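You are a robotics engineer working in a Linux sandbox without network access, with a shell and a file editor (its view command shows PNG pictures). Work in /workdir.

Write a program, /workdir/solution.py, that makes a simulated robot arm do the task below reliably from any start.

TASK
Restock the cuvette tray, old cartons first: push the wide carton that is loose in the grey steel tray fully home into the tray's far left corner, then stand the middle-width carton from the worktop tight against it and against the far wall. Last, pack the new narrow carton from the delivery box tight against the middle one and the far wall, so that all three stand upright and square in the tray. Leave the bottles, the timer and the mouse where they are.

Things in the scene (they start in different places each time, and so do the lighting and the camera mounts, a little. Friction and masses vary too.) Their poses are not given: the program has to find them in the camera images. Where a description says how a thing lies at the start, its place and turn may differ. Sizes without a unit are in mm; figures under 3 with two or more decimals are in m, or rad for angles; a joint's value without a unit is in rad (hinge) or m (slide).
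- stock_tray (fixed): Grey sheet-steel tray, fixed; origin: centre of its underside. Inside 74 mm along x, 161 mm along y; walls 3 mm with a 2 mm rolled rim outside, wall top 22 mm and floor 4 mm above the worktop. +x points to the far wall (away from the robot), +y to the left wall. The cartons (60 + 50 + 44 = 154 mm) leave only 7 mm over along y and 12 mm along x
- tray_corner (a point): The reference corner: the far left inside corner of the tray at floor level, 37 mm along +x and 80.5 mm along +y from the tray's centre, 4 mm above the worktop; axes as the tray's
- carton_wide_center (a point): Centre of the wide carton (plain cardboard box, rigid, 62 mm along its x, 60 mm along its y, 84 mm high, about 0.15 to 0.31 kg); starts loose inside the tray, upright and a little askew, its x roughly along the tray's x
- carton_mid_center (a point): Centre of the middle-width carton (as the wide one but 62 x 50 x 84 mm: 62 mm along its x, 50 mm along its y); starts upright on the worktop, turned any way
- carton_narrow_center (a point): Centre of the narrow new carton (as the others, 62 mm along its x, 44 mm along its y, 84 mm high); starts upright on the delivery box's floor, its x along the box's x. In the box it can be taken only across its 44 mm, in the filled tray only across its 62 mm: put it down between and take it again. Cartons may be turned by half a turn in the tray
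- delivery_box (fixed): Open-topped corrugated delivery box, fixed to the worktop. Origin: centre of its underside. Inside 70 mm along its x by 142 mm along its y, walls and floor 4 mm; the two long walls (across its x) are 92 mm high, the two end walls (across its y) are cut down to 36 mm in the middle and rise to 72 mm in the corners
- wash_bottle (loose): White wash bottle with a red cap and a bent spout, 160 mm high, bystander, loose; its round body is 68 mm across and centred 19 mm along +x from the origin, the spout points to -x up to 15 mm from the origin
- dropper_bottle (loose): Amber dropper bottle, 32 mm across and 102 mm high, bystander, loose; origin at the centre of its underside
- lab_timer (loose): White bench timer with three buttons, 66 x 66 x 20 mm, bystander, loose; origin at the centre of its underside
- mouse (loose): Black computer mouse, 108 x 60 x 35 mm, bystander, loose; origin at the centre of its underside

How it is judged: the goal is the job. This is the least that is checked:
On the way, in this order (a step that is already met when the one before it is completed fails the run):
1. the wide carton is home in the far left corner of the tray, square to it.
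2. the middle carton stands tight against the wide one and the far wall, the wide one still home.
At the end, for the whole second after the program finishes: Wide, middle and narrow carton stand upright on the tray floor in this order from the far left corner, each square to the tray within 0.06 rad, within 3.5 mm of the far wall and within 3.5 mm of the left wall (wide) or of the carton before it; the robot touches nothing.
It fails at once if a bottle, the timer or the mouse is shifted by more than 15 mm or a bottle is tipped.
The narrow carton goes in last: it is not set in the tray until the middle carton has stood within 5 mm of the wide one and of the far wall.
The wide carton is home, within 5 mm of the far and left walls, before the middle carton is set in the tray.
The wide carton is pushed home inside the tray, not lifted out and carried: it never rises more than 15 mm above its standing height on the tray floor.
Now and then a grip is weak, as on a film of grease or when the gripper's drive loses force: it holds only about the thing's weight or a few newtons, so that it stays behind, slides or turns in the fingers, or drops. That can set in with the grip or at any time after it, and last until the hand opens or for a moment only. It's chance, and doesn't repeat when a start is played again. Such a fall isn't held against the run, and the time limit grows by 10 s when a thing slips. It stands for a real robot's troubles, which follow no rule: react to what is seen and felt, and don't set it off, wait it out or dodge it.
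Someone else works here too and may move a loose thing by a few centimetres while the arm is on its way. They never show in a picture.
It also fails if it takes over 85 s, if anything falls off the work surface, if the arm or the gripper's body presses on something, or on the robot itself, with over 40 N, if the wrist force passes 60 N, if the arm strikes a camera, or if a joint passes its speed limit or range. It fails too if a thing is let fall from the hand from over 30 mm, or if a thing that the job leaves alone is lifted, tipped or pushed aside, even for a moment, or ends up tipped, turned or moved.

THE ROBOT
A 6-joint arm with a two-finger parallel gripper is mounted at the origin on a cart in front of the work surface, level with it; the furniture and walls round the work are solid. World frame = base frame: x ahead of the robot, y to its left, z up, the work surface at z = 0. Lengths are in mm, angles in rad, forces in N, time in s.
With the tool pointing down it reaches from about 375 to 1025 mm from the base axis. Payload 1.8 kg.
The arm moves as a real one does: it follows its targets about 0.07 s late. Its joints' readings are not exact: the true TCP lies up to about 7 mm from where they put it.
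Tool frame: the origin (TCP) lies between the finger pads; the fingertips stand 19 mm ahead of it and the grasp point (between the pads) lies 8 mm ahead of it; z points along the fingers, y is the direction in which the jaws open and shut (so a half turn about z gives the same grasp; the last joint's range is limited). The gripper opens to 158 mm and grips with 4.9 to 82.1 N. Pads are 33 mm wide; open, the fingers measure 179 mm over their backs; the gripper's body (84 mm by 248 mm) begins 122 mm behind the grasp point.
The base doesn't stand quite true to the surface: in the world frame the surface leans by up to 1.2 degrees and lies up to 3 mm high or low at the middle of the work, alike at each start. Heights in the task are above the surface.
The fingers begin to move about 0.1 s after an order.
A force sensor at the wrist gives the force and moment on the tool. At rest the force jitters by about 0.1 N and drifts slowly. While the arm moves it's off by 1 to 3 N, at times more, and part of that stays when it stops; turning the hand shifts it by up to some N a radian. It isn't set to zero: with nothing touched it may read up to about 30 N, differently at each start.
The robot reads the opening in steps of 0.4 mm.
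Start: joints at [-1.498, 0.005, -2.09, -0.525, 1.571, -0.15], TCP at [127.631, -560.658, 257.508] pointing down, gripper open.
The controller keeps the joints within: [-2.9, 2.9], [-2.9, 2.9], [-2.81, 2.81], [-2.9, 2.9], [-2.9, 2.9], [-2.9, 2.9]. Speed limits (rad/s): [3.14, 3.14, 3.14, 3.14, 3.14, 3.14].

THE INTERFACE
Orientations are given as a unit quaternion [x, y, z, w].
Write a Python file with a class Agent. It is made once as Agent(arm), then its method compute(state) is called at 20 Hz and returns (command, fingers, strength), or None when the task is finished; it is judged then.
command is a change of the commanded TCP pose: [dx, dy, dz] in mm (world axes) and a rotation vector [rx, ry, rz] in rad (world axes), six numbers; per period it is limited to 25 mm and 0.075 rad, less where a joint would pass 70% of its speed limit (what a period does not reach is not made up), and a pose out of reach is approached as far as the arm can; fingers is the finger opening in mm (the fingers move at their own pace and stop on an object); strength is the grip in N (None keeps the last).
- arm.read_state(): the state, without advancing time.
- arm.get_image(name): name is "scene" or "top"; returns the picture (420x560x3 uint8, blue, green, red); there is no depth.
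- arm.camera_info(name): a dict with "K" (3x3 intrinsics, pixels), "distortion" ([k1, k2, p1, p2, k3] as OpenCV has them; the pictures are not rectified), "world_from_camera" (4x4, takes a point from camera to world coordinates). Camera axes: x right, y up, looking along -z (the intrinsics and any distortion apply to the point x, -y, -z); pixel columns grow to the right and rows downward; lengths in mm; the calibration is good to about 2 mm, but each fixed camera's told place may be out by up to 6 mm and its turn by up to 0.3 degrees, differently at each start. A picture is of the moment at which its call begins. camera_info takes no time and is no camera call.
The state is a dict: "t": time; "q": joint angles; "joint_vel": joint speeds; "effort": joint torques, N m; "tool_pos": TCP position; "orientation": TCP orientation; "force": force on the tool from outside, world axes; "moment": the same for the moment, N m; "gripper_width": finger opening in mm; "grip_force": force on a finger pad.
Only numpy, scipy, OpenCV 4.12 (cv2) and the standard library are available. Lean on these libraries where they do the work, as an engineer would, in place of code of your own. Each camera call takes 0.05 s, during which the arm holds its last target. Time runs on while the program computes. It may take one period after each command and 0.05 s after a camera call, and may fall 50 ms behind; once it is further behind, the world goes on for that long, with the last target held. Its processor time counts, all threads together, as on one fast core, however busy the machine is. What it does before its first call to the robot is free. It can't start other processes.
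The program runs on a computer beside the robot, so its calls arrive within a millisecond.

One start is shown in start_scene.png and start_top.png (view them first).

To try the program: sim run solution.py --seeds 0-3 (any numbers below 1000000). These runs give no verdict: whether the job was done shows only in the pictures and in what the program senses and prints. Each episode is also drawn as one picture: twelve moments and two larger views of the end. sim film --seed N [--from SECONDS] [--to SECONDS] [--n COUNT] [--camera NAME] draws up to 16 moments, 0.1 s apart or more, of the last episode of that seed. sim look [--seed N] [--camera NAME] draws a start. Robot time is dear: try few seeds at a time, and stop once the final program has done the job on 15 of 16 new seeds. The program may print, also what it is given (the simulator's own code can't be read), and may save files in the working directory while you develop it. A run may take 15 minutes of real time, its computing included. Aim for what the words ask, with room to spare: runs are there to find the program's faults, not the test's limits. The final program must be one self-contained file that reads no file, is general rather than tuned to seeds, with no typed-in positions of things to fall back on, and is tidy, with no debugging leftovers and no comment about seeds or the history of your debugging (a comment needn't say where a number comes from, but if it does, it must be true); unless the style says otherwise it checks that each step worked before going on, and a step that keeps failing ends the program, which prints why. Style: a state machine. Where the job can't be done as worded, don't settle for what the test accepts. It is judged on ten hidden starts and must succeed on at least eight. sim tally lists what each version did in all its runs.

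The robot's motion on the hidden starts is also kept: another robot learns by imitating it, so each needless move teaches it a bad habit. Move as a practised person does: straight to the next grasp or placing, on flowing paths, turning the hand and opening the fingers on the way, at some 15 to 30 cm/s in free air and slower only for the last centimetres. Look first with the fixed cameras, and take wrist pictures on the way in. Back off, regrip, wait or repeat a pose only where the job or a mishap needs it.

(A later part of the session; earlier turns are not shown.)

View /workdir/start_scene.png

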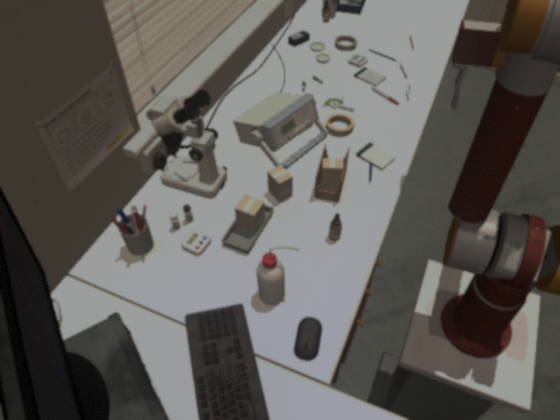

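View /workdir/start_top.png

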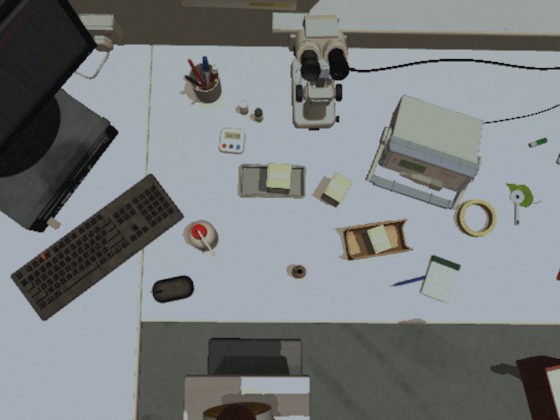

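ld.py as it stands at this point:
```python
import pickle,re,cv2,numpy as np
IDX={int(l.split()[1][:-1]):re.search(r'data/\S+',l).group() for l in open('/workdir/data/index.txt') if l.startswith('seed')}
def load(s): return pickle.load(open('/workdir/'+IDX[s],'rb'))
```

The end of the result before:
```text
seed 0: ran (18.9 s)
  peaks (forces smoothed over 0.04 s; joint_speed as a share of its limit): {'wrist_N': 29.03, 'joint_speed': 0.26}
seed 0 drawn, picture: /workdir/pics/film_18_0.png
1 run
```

```bash
cd /workdir; python3 -c "
import pickle,cv2,numpy as np
np.set_printoptions(precision=2,suppress=True,linewidth=200)
log,im,ci=pickle.load(open('data/p2.pkl','rb'))
for st,p,w in log[::4]+log[-50:]: print('%.2f'%st['t'],p,st['tool_pos']-p,st['force'],st['moment'],w,st['gripper_width'],round(st['grip_force'],1),st['q'][5].round(2))
for n in ('scene','top'):
  ims=[x[1][n] for x in im[1:7]]
  cv2.imwrite('z_%s.png'%n,cv2.vconcat([cv2.hconcat(ims[:3]),cv2.hconcat(ims[3:])]))
"
```

View /workdir/z_scene.png

View /workdir/z_top.png

View /workdir/pics/film_18_0.png

```text
0.00 [ 127.58 -558.62  256.06] [0. 0. 0.] [  5.91  11.53 -19.33] [ 0.41 -0.02  0.11] 158 158.04000000000002 0.0 -0.15
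0.30 [ 131.35 -555.01  256.11] [-3.63 -3.58  1.32] [  4.66  11.36 -19.47] [0.38 0.09 0.11] 100 139.32 0.0 -0.15
0.50 [ 142.48 -544.36  256.25] [-5.28 -7.21  3.05] [  5.22  11.34 -18.93] [0.39 0.03 0.12] 100 101.52000000000001 0.0 -0.12
0.70 [ 160.45 -527.16  256.47] [-6.18 -7.92  1.87] [  4.44  11.13 -19.18] [0.39 0.03 0.11] 100 100.08 0.0 -0.08
0.90 [ 184.42 -504.21  256.76] [-7.28 -9.57  1.99] [  4.68  10.36 -19.85] [0.41 0.02 0.13] 100 100.08 0.0 -0.02
1.10 [ 213.28 -476.59  257.11] [ -8.22 -11.85   3.  ] [  5.74  11.19 -19.79] [0.43 0.02 0.12] 100 100.08 0.0 0.06
1.30 [ 245.66 -445.59  257.51] [ -8.57 -13.74   4.08] [  3.94  10.92 -19.56] [0.44 0.02 0.12] 100 100.08 0.0 0.16
1.50 [ 280.06 -412.67  257.93] [ -8.73 -13.8    4.08] [  6.46  12.73 -19.38] [0.47 0.01 0.13] 100 100.08 0.0 0.27
1.70 [ 314.87 -379.35  258.35] [ -8.33 -13.46   4.21] [  5.93  11.68 -19.53] [0.47 0.02 0.11] 100 100.08 0.0 0.39
1.90 [ 348.46 -347.19  258.76] [ -7.64 -12.71   4.29] [  6.75  11.19 -19.31] [0.48 0.01 0.13] 100 100.08 0.0 0.51
2.10 [ 379.26 -317.71  259.14] [ -7.59 -10.16   3.87] [  5.94  11.63 -18.11] [ 0.48 -0.    0.13] 100 100.08 0.0 0.62
2.30 [ 405.83 -292.28  259.46] [-7.43 -7.23  3.12] [  6.22  12.89 -18.23] [ 0.5  -0.01  0.13] 100 100.08 0.0 0.72
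2.50 [ 426.92 -272.09  259.72] [-6.18 -5.02  2.73] [  5.68  11.49 -19.88] [ 0.5  -0.01  0.14] 100 100.08 0.0 0.8
2.70 [ 441.56 -258.08  259.9 ] [-4.19 -3.49  2.5 ] [  6.21  12.39 -20.08] [ 0.5  -0.02  0.12] 100 100.08 0.0 0.85
2.90 [ 449.05 -250.9   259.99] [-1.5  -2.73  1.75] [  6.67  11.21 -19.13] [ 0.51 -0.02  0.13] 100 100.08 0.0 0.89
3.10 [ 450. -250.  260.] [ 0.06 -1.94  1.44] [  6.4   11.75 -19.36] [ 0.47 -0.    0.14] 100 100.08 0.0 0.9
3.30 [ 450. -250.  260.] [ 0.13 -2.1   1.51] [  6.21  11.32 -19.46] [ 0.47 -0.01  0.14] 100 100.08 0.0 0.9
3.60 [ 453.6  -244.06  259.36] [-2.01 -5.49  1.81] [  5.36  11.23 -20.14] [0.44 0.03 0.12] 100 100.08 0.0 0.9
3.80 [ 464.11 -226.76  257.51] [-4.7  -7.92  1.46] [  6.21  10.54 -18.84] [0.44 0.04 0.14] 100 100.08 0.0 0.94
4.00 [ 480.63 -199.55  254.6 ] [ -5.86 -10.42   1.81] [  4.78  11.73 -19.59] [0.44 0.02 0.13] 100 100.08 0.0 0.99
4.20 [ 501.76 -164.75  250.87] [ -7.03 -12.28   2.03] [  7.1    9.78 -18.22] [0.45 0.01 0.13] 100 100.08 0.0 1.07
4.40 [ 525.7  -125.31  246.64] [ -7.71 -13.25   2.06] [  4.69  11.97 -19.19] [0.46 0.   0.12] 100 100.08 0.0 1.15
4.60 [550.44 -84.57 242.28] [ -7.8  -13.15   1.86] [  6.97  12.07 -19.39] [0.46 0.01 0.12] 100 100.08 0.0 1.24
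4.80 [573.87 -45.99 238.14] [ -7.22 -11.99   1.51] [  5.54  10.66 -20.2 ] [ 0.48 -0.01  0.13] 100 100.08 0.0 1.32
5.00 [594.   -12.83 234.59] [-6.13 -9.85  0.94] [  7.51  10.67 -19.24] [ 0.49 -0.02  0.13] 100 100.08 0.0 1.39
5.20 [609.12  12.09 231.92] [-4.06 -7.44  1.11] [  6.5   10.23 -20.22] [ 0.5  -0.01  0.13] 100 100.08 0.0 1.44
5.40 [617.97  26.65 230.36] [-1.92 -4.69  1.26] [  5.73  12.55 -20.4 ] [ 0.51 -0.02  0.13] 100 100.08 0.0 1.47
5.60 [620.  30. 230.] [-0.   -1.9   1.18] [  6.16  11.69 -19.38] [ 0.51 -0.01  0.13] 100 100.08 0.0 1.48
5.80 [620.  30. 230.] [-0.02 -2.04  1.2 ] [  6.1   11.48 -19.44] [0.47 0.01 0.13] 100 100.08 0.0 1.48
6.10 [611.56  28.19 230.  ] [ 7.91 -0.32  1.48] [  9.    12.05 -19.03] [ 0.5  -0.26  0.13] 100 100.08 0.0 1.48
6.30 [578.12  21.03 230.  ] [13.42  3.65  0.94] [  5.6    9.62 -19.39] [ 0.45 -0.07  0.13] 100 100.08 0.0 1.47
6.50 [532.82  11.32 230.  ] [15.11  4.15  1.97] [  4.05  10.92 -20.3 ] [0.46 0.02 0.12] 100 100.08 0.0 1.44
6.70 [494.76   3.16 230.  ] [13.17  2.69  4.46] [  7.72  10.98 -17.84] [0.46 0.08 0.14] 100 100.08 0.0 1.41
6.90 [480.   0. 230.] [4.24 0.42 4.58] [  4.49  11.34 -17.87] [0.44 0.15 0.13] 100 100.08 0.0 1.39
7.10 [480.   0. 230.] [ 1.53 -1.31  3.44] [  6.15  11.86 -18.95] [0.49 0.03 0.13] 100 100.08 0.0 1.39
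7.40 [480.     0.   226.21] [ 0.48 -2.26  6.15] [  6.07  11.51 -17.5 ] [ 0.44 -0.    0.13] 100 100.08 0.0 1.39
7.60 [480.     0.   198.29] [-0.56 -1.89 13.23] [  6.01  12.18 -19.21] [0.5  0.   0.13] 100 100.08 0.0 1.39
7.80 [480.     0.   154.22] [-0.84 -2.   15.75] [  6.57  12.52 -18.78] [0.45 0.   0.12] 100 100.08 0.0 1.39
8.00 [480.     0.   112.59] [-1.34 -1.89 11.92] [  4.94  10.9  -19.89] [ 0.47 -0.01  0.13] 100 100.08 0.0 1.39
8.20 [480.     0.    90.95] [-1.88 -1.87  3.21] [  5.24  11.93 -20.09] [ 0.46 -0.03  0.13] 100 100.08 0.0 1.39
8.40 [480.   0.  90.] [ 0.39 -2.03  1.09] [  6.76  11.5  -17.8 ] [ 0.5  -0.08  0.13] 100 100.08 0.0 1.39
8.70 [480.   0.  90.] [-0.23 -2.09  0.64] [  6.09  11.15 -19.2 ] [ 0.45 -0.    0.12] 100 100.08 0.0 1.39
8.90 [480.   0.  90.] [-0.36 -2.04  0.59] [  6.07  11.23 -19.48] [0.47 0.   0.12] 100 100.08 0.0 1.38
9.10 [480.   0.  90.] [-0.14 -2.05  1.08] [  5.52  11.32 -19.33] [0.46 0.02 0.13] 100 100.08 0.0 1.33
9.30 [480.   0.  90.] [ 0.05 -2.15  1.37] [  5.75  11.19 -19.72] [0.45 0.01 0.13] 100 100.08 0.0 1.26
9.50 [480.   0.  90.] [ 0.08 -2.12  1.43] [  5.28  11.62 -19.14] [0.43 0.02 0.12] 100 100.08 0.0 1.16
9.70 [480.   0.  90.] [ 0.09 -2.13  1.47] [  5.81  11.73 -19.53] [0.4  0.03 0.11] 100 100.08 0.0 1.04
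9.90 [480.   0.  90.] [ 0.09 -1.99  1.5 ] [  4.5   12.38 -19.81] [0.41 0.03 0.12] 100 100.08 0.0 0.9
10.10 [480.   0.  90.] [ 0.13 -2.39  1.55] [  5.83  11.6  -19.5 ] [0.37 0.04 0.1 ] 100 100.08 0.0 0.75
10.30 [480.   0.  90.] [ 0.16 -2.39  1.6 ] [  4.96  11.   -18.91] [0.33 0.05 0.07] 100 100.08 0.0 0.59
10.50 [480.   0.  90.] [ 0.18 -2.39  1.62] [  4.95  10.98 -18.5 ] [0.3  0.03 0.07] 100 100.08 0.0 0.44
10.70 [480.   0.  90.] [ 0.15 -2.41  1.59] [  5.52  10.6  -18.3 ] [0.27 0.02 0.05] 100 100.08 0.0 0.29
10.90 [480.   0.  90.] [ 0.16 -2.39  1.6 ] [  5.01  10.51 -19.49] [ 0.26 -0.    0.03] 100 100.08 0.0 0.15
11.10 [480.   0.  90.] [ 0.13 -2.39  1.57] [  4.23  10.14 -19.74] [ 0.23 -0.01  0.02] 100 100.08 0.0 0.03
11.30 [480.   0.  90.] [ 0.17 -2.41  1.58] [  3.62  10.18 -19.05] [ 0.22 -0.02  0.02] 100 100.08 0.0 -0.07
11.50 [480.   0.  90.] [ 0.15 -2.42  1.56] [  4.08  10.54 -20.58] [ 0.22 -0.03  0.  ] 100 100.08 0.0 -0.13
11.70 [480.   0.  90.] [ 0.11 -2.21  1.5 ] [  3.88  10.37 -19.21] [ 0.2  -0.03 -0.  ] 100 100.08 0.0 -0.17
11.90 [480.   0.  90.] [ 0.13 -2.16  1.52] [  4.24  10.61 -19.44] [ 0.2  -0.04 -0.  ] 100 100.08 0.0 -0.18
12.10 [480.   0.  90.] [ 0.12 -2.1   1.51] [  4.14  10.58 -19.48] [ 0.22 -0.05  0.  ] 100 100.08 0.0 -0.18
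12.40 [480.   0.  90.] [ 0.09 -2.07  1.48] [  4.14  10.68 -19.36] [ 0.21 -0.05 -0.  ] 0 81.36 0.0 -0.18
12.60 [480.   0.  90.] [ 0.11 -2.09  1.48] [  4.3   10.6  -19.35] [ 0.2  -0.05 -0.01] 0 23.040000000000003 0.0 -0.18
12.80 [480.   0.  90.] [ 0.11 -2.1   1.49] [  4.13  10.73 -19.32] [ 0.21 -0.04 -0.01] 0 0.36000000000000004 0.0 -0.18
13.00 [480.   0.  90.] [ 0.13 -2.08  1.51] [  4.22  10.64 -19.44] [ 0.2  -0.04 -0.  ] 0 0.36000000000000004 0.0 -0.18
13.20 [480.   0.  90.] [ 0.15 -2.09  1.53] [  4.21  10.7  -19.33] [ 0.2  -0.05  0.  ] 0 0.36000000000000004 0.0 -0.18
13.40 [480.   0.  90.] [ 0.12 -2.11  1.5 ] [  4.15  10.66 -19.38] [ 0.21 -0.04 -0.01] 0 0.36000000000000004 0.0 -0.18
13.60 [480.   0.  90.] [ 0.12 -2.11  1.49] [  4.09  10.62 -19.38] [ 0.21 -0.04 -0.01] 0 0.36000000000000004 0.0 -0.18
13.90 [480.     0.    81.95] [ 1.03 -2.27  9.83] [  2.18   9.78 -18.14] [ 0.18  0.11 -0.  ] 0 0.36000000000000004 0.0 -0.18
14.10 [480.     0.    43.05] [ 2.32 -2.21 16.4 ] [  3.38  12.23 -17.9 ] [ 0.26 -0.03  0.  ] 0 0.36000000000000004 0.0 -0.18
14.30 [480.   0.  35.] [-0.61 -1.99  1.01] [  3.56  10.95 -20.55] [ 0.19  0.03 -0.  ] 0 0.36000000000000004 0.0 -0.18
14.50 [480.   0.  35.] [ 0.97 -1.79  2.22] [  4.59  12.05 -18.88] [ 0.31 -0.06  0.  ] 0 0.36000000000000004 0.0 -0.18
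14.70 [480.   0.  33.] [ 1.85 -2.53  4.03] [  4.92  10.11 -19.05] [ 0.14 -0.13  0.  ] 0 0.36000000000000004 0.0 -0.18
14.90 [480.   0.  31.] [ 0.65 -2.    2.74] [  3.9   10.6  -19.52] [ 0.23 -0.06 -0.  ] 0 0.36000000000000004 0.0 -0.18
15.10 [480.   0.  29.] [ 0.24 -2.02  2.19] [  3.92  11.04 -18.87] [ 0.2  -0.04 -0.  ] 0 0.36000000000000004 0.0 -0.18
15.30 [480.   0.  27.] [ 0.15 -2.01  2.05] [  3.9   10.54 -19.34] [ 0.19 -0.05 -0.  ] 0 0.36000000000000004 0.0 -0.18
15.50 [480.   0.  25.] [ 0.12 -1.94  2.02] [  4.13  10.47 -18.99] [ 0.21 -0.03 -0.  ] 0 0.36000000000000004 0.0 -0.18
15.70 [480.   0.  23.] [ 0.12 -1.99  2.01] [  4.21  10.61 -19.19] [ 0.21 -0.05 -0.  ] 0 0.36000000000000004 0.0 -0.18
15.90 [480.   0.  21.] [ 0.11 -1.98  2.01] [  4.28  10.77 -19.37] [ 0.21 -0.04 -0.01] 0 0.36000000000000004 0.0 -0.18
16.10 [480.   0.  19.] [ 0.09 -1.95  2.01] [  4.4   10.74 -19.17] [ 0.21 -0.04 -0.01] 0 0.36000000000000004 0.0 -0.18
16.30 [480.   0.  17.] [ 0.1  -1.96  2.01] [  4.16  10.39 -19.31] [ 0.21 -0.03 -0.01] 0 0.36000000000000004 0.0 -0.18
16.50 [480.   0.  15.] [ 0.11 -1.95  2.01] [  4.13  10.75 -19.14] [ 0.21 -0.05 -0.  ] 0 0.36000000000000004 0.0 -0.18
16.70 [480.    0.   13.5] [ 0.14 -1.97  2.67] [-10.32  12.73   8.38] [0.91 4.16 0.06] 0 0.36000000000000004 13.9 -0.19
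16.90 [480.    0.   13.5] [ 0.18 -1.97  2.72] [-9.21 12.56  6.67] [0.86 3.9  0.05] 0 0.36000000000000004 13.0 -0.19
17.10 [480.    0.   13.5] [ 0.17 -1.99  2.73] [-9.09 12.53  6.46] [0.85 3.85 0.06] 0 0.36000000000000004 12.8 -0.19
17.40 [480.     0.    31.58] [ -1.8   -2.39 -12.9 ] [  4.54   9.55 -22.98] [ 0.07 -0.16  0.01] 0 0.36000000000000004 0.0 -0.18
17.60 [480.   0.  60.] [-2.06 -0.85 -4.61] [  3.82  13.3  -19.33] [ 0.41 -0.01 -0.  ] 0 0.36000000000000004 0.0 -0.18
15.05 [480.    0.   29.5] [ 0.33 -1.93  2.27] [  3.94  10.61 -18.95] [ 0.22 -0.05 -0.  ] 0 0.36000000000000004 0.0 -0.18
15.10 [480.   0.  29.] [ 0.24 -2.02  2.19] [  3.92  11.04 -18.87] [ 0.2  -0.04 -0.  ] 0 0.36000000000000004 0.0 -0.18
15.15 [480.    0.   28.5] [ 0.19 -2.06  2.11] [  3.58  10.81 -19.26] [ 0.19 -0.05  0.  ] 0 0.36000000000000004 0.0 -0.18
15.20 [480.   0.  28.] [ 0.17 -1.91  2.07] [  4.04  10.62 -19.21] [ 0.22 -0.04  0.01] 0 0.36000000000000004 0.0 -0.18
15.25 [480.    0.   27.5] [ 0.14 -2.    2.05] [  4.13  10.78 -19.2 ] [ 0.18 -0.05  0.01] 0 0.36000000000000004 0.0 -0.18
15.30 [480.   0.  27.] [ 0.15 -2.01  2.05] [  3.9   10.54 -19.34] [ 0.19 -0.05 -0.  ] 0 0.36000000000000004 0.0 -0.18
15.35 [480.    0.   26.5] [ 0.14 -1.94  2.04] [  4.2   10.44 -19.41] [ 0.22 -0.04 -0.  ] 0 0.36000000000000004 0.0 -0.18
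15.40 [480.   0.  26.] [ 0.13 -2.01  2.02] [  4.1   10.41 -18.98] [ 0.2  -0.04 -0.  ] 0 0.36000000000000004 0.0 -0.18
15.45 [480.    0.   25.5] [ 0.11 -1.99  2.02] [  4.3   10.84 -19.01] [ 0.21 -0.04  0.  ] 0 0.36000000000000004 0.0 -0.18
15.50 [480.   0.  25.] [ 0.12 -1.94  2.02] [  4.13  10.47 -18.99] [ 0.21 -0.03 -0.  ] 0 0.36000000000000004 0.0 -0.18
15.55 [480.    0.   24.5] [ 0.13 -1.98  2.03] [  3.94  10.14 -19.44] [ 0.19 -0.04  0.01] 0 0.36000000000000004 0.0 -0.18
15.60 [480.   0.  24.] [ 0.14 -1.98  2.03] [  4.36  10.25 -19.16] [ 0.19 -0.04  0.01] 0 0.36000000000000004 0.0 -0.18
15.65 [480.    0.   23.5] [ 0.1  -1.96  2.  ] [  4.52  10.15 -19.38] [ 0.21 -0.05 -0.  ] 0 0.36000000000000004 0.0 -0.18
15.70 [480.   0.  23.] [ 0.12 -1.99  2.01] [  4.21  10.61 -19.19] [ 0.21 -0.05 -0.  ] 0 0.36000000000000004 0.0 -0.18
15.75 [480.    0.   22.5] [ 0.1  -1.97  1.99] [  4.63  10.53 -19.3 ] [ 0.21 -0.05  0.01] 0 0.36000000000000004 0.0 -0.18
15.80 [480.   0.  22.] [ 0.09 -1.96  2.01] [  4.26  10.91 -19.26] [ 0.2  -0.05  0.01] 0 0.36000000000000004 0.0 -0.18
15.85 [480.    0.   21.5] [ 0.13 -1.97  2.03] [  4.21  10.76 -19.31] [ 0.2  -0.05 -0.  ] 0 0.36000000000000004 0.0 -0.18
15.90 [480.   0.  21.] [ 0.11 -1.98  2.01] [  4.28  10.77 -19.37] [ 0.21 -0.04 -0.01] 0 0.36000000000000004 0.0 -0.18
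15.95 [480.    0.   20.5] [ 0.12 -1.98  2.01] [  4.11  11.   -19.33] [ 0.21 -0.04 -0.  ] 0 0.36000000000000004 0.0 -0.18
16.00 [480.   0.  20.] [ 0.1  -2.    2.02] [  4.03  10.8  -18.95] [ 0.22 -0.05  0.  ] 0 0.36000000000000004 0.0 -0.18
16.05 [480.    0.   19.5] [ 0.13 -1.99  2.02] [  4.16  10.44 -19.21] [ 0.2  -0.05  0.01] 0 0.36000000000000004 0.0 -0.18
16.10 [480.   0.  19.] [ 0.09 -1.95  2.01] [  4.4   10.74 -19.17] [ 0.21 -0.04 -0.01] 0 0.36000000000000004 0.0 -0.18
16.15 [480.    0.   18.5] [ 0.12 -1.96  2.02] [  4.28  10.74 -19.44] [ 0.21 -0.04  0.01] 0 0.36000000000000004 0.0 -0.18
16.20 [480.   0.  18.] [ 0.13 -1.96  2.02] [  4.08  10.48 -19.57] [ 0.2  -0.04 -0.  ] 0 0.36000000000000004 0.0 -0.18
16.25 [480.    0.   17.5] [ 0.11 -1.99  2.02] [  4.24  10.43 -19.23] [ 0.21 -0.04 -0.01] 0 0.36000000000000004 0.0 -0.18
16.30 [480.   0.  17.] [ 0.1  -1.96  2.01] [  4.16  10.39 -19.31] [ 0.21 -0.03 -0.01] 0 0.36000000000000004 0.0 -0.18
16.35 [480.    0.   16.5] [ 0.11 -1.96  2.  ] [  4.09  10.47 -19.12] [ 0.21 -0.04 -0.  ] 0 0.36000000000000004 0.0 -0.18
16.40 [480.   0.  16.] [ 0.13 -1.97  2.03] [  3.52  10.37 -18.98] [ 0.21 -0.03 -0.  ] 0 0.36000000000000004 0.0 -0.18
16.45 [480.    0.   15.5] [ 0.12 -1.95  2.01] [  3.62  10.46 -19.21] [ 0.21 -0.05 -0.  ] 0 0.36000000000000004 0.0 -0.18
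16.50 [480.   0.  15.] [ 0.11 -1.95  2.01] [  4.13  10.75 -19.14] [ 0.21 -0.05 -0.  ] 0 0.36000000000000004 0.0 -0.18
16.55 [480.    0.   14.5] [ 0.14 -1.98  2.04] [  3.94  10.8  -19.31] [ 0.21 -0.05 -0.01] 0 0.36000000000000004 0.0 -0.18
16.60 [480.   0.  14.] [ 0.18 -1.97  2.33] [-0.73 11.16 -9.85] [0.48 1.35 0.02] 0 0.36000000000000004 4.5 -0.19
16.65 [480.    0.   13.5] [ 0.18 -1.97  2.74] [-6.28 12.09  0.97] [0.68 3.01 0.05] 0 0.36000000000000004 10.2 -0.19
16.70 [480.    0.   13.5] [ 0.14 -1.97  2.67] [-10.32  12.73   8.38] [0.91 4.16 0.06] 0 0.36000000000000004 13.9 -0.19
16.75 [480.    0.   13.5] [ 0.2  -1.97  2.74] [-9.8  12.66  7.16] [0.85 4.01 0.06] 0 0.36000000000000004 13.2 -0.19
16.80 [480.    0.   13.5] [ 0.18 -1.97  2.72] [-9.45 12.54  7.04] [0.88 3.95 0.07] 0 0.36000000000000004 13.1 -0.19
16.85 [480.    0.   13.5] [ 0.15 -1.95  2.71] [-9.34 12.56  6.61] [0.84 3.89 0.07] 0 0.36000000000000004 12.9 -0.19
16.90 [480.    0.   13.5] [ 0.18 -1.97  2.72] [-9.21 12.56  6.67] [0.86 3.9  0.05] 0 0.36000000000000004 13.0 -0.19
16.95 [480.    0.   13.5] [ 0.17 -1.97  2.71] [-9.17 12.4   6.46] [0.84 3.86 0.06] 0 0.36000000000000004 12.9 -0.19
17.00 [480.    0.   13.5] [ 0.16 -1.97  2.72] [-9.27 12.42  6.53] [0.84 3.87 0.06] 0 0.36000000000000004 12.9 -0.19
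17.05 [480.    0.   13.5] [ 0.14 -1.95  2.69] [-9.11 12.34  6.39] [0.84 3.84 0.06] 0 0.36000000000000004 12.8 -0.19
17.10 [480.    0.   13.5] [ 0.17 -1.99  2.73] [-9.09 12.53  6.46] [0.85 3.85 0.06] 0 0.36000000000000004 12.8 -0.19
17.15 [480.    0.   13.5] [ 0.17 -1.97  2.73] [-9.3  12.36  6.37] [0.84 3.84 0.06] 0 0.36000000000000004 12.8 -0.19
17.30 [480.    0.   15.8] [ 0.13 -1.95  0.4 ] [-9.23 12.36  6.31] [0.84 3.83 0.06] 0 0.36000000000000004 12.8 -0.19
17.35 [480.     0.    22.25] [ 0.04 -1.96 -5.85] [  3.38  10.9  -16.9 ] [ 0.21  0.06 -0.01] 0 0.36000000000000004 1.8 -0.18
17.40 [480.     0.    31.58] [ -1.8   -2.39 -12.9 ] [  4.54   9.55 -22.98] [ 0.07 -0.16  0.01] 0 0.36000000000000004 0.0 -0.18
17.45 [480.     0.    41.92] [ -3.73  -1.41 -16.1 ] [  1.87  10.73 -23.11] [ 0.2   0.15 -0.  ] 0 0.36000000000000004 0.0 -0.18
17.50 [480.     0.    51.25] [ -2.69  -1.06 -14.66] [  5.22  13.16 -19.78] [ 0.34 -0.16 -0.  ] 0 0.36000000000000004 0.0 -0.18
17.55 [480.    0.   57.7] [ -2.43  -2.22 -10.37] [  3.71  10.18 -19.54] [-0.01 -0.   -0.02] 0 0.36000000000000004 0.0 -0.18
17.60 [480.   0.  60.] [-2.06 -0.85 -4.61] [  3.82  13.3  -19.33] [ 0.41 -0.01 -0.  ] 0 0.36000000000000004 0.0 -0.18
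```

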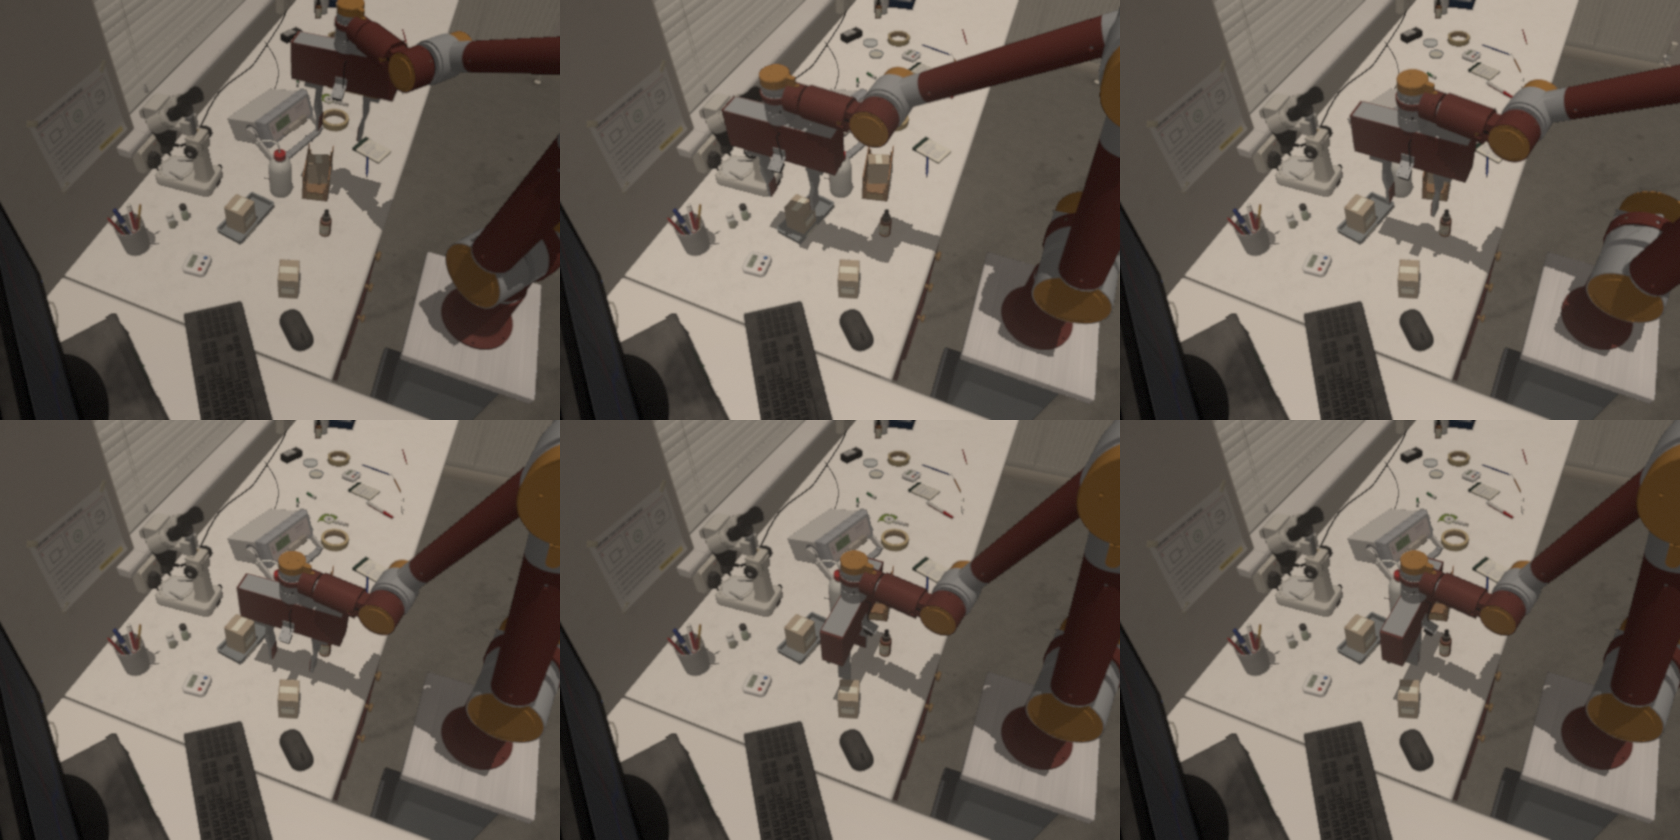

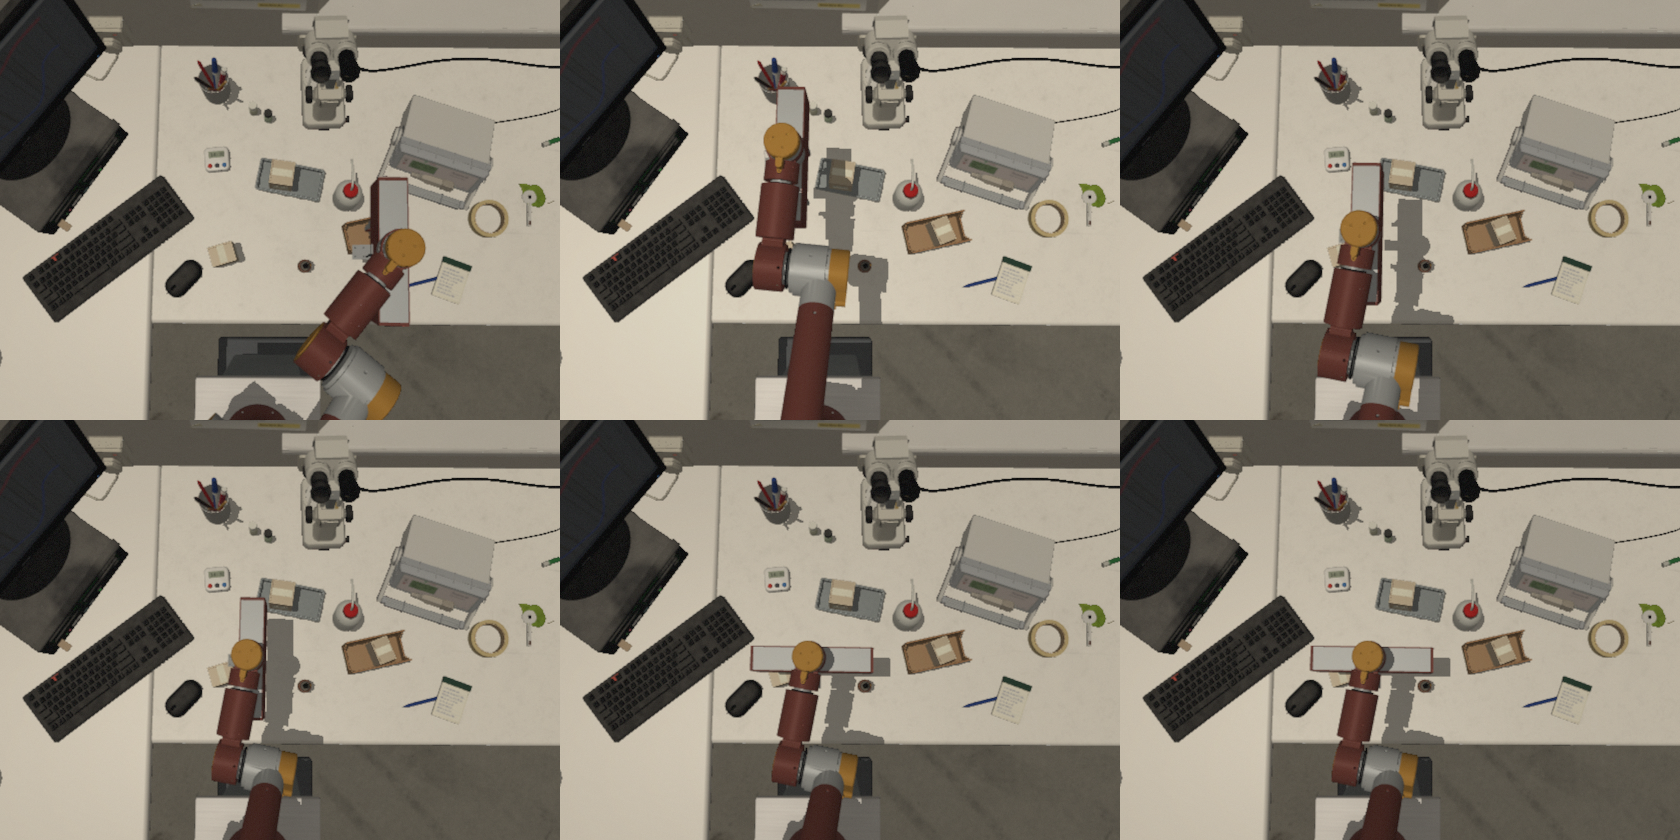

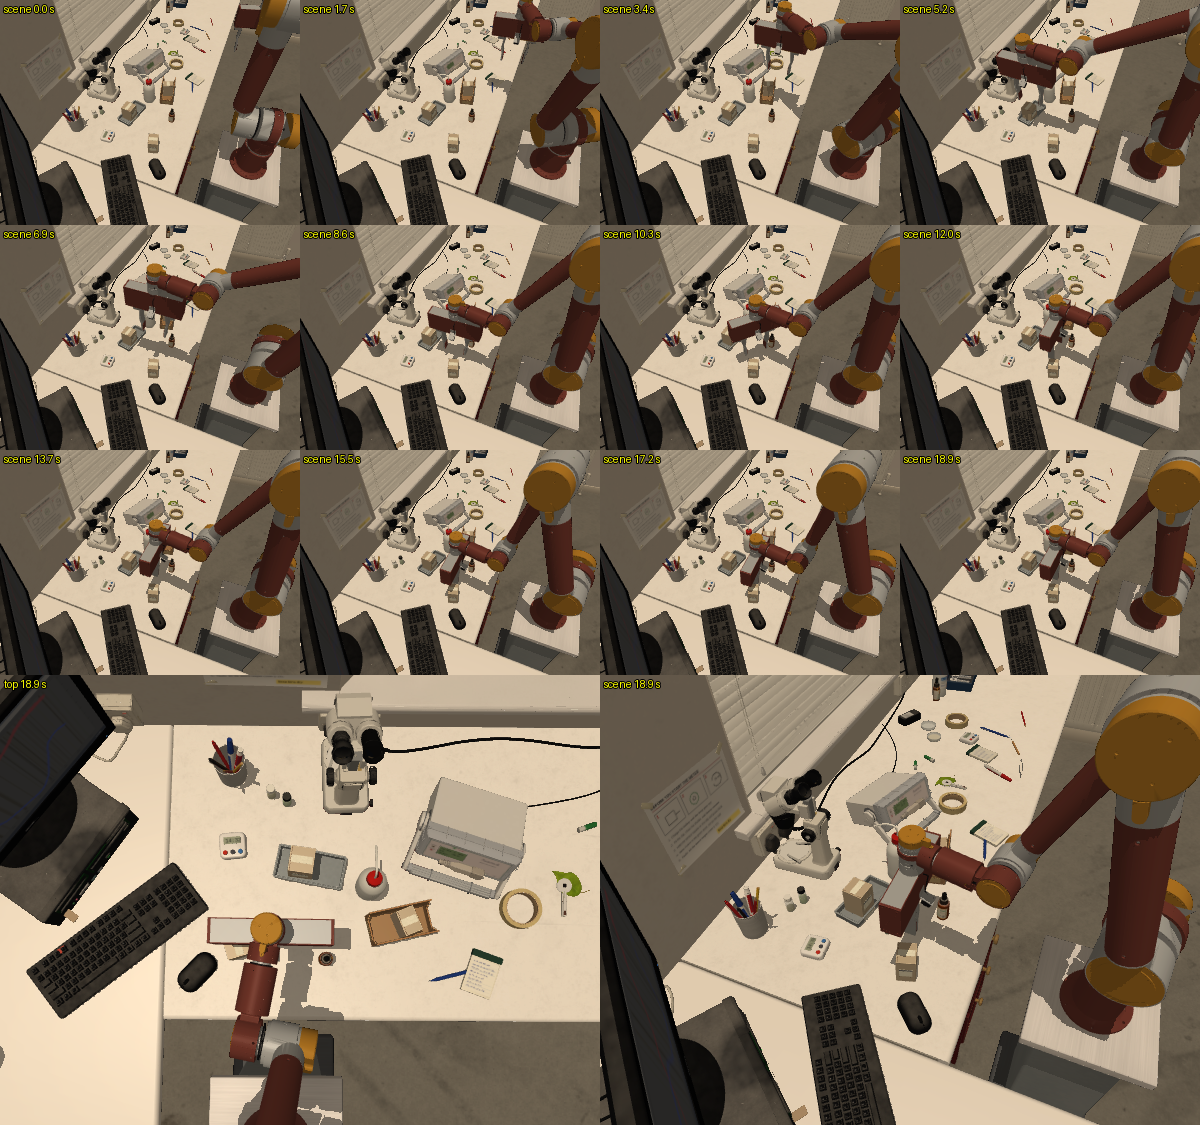

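```bash
cd /workdir; python3 -c "
from ld import *
log,im,ci=pickle.load(open('data/p2.pkl','rb'))
r=lambda x,f=5:cv2.resize(x,None,fx=f,fy=f,interpolation=cv2.INTER_NEAREST)
a=[r(load(6)['top'][1][0][140:260,190:340]),r(load(13)['top'][1][0][140:260,190:340])]
b=[r(im[3][1]['scene'][100:220,220:370]),r(im[4][1]['scene'][140:260,220:370])]
cv2.imwrite('z.png',cv2.convertScaleAbs(cv2.vconcat([cv2.hconcat(a),cv2.hconcat(b)]),alpha=1.3))
d=load(6)
for n in ('top','scene'):
  x=np.array(d[n][1],float); print(n,x.std(0,ddof=1).mean(),x.mean((1,2,3)))
print(d['top'][1][0][165,280:312])
"
```

View /workdir/z.png

```text
top 1.0595722395106641 [115.87882937 115.88082341 115.87719955]
scene 0.7962337184389103 [96.52866071 96.52648384 96.52509637]
[[157 153 149]
 [158 152 149]
 [158 153 150]
 [134 131 129]
 [ 88  91  91]
 [ 63  66  68]
 [119 126 124]
 [139 149 147]
 [140 149 147]
 [142 153 149]
 [143 154 150]
 [145 155 149]
 [145 153 150]
 [146 152 149]
 [145 153 150]
 [145 154 150]
 [145 153 150]
 [146 153 150]
 [144 154 150]
 [144 154 149]
 [145 154 150]
 [144 153 149]
 [145 154 150]
 [145 153 150]
 [148 155 151]
 [144 154 149]
 [138 145 144]
 [148 147 145]
 [158 152 149]
 [160 153 149]
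 [159 152 149]
 [158 153 150]]
```

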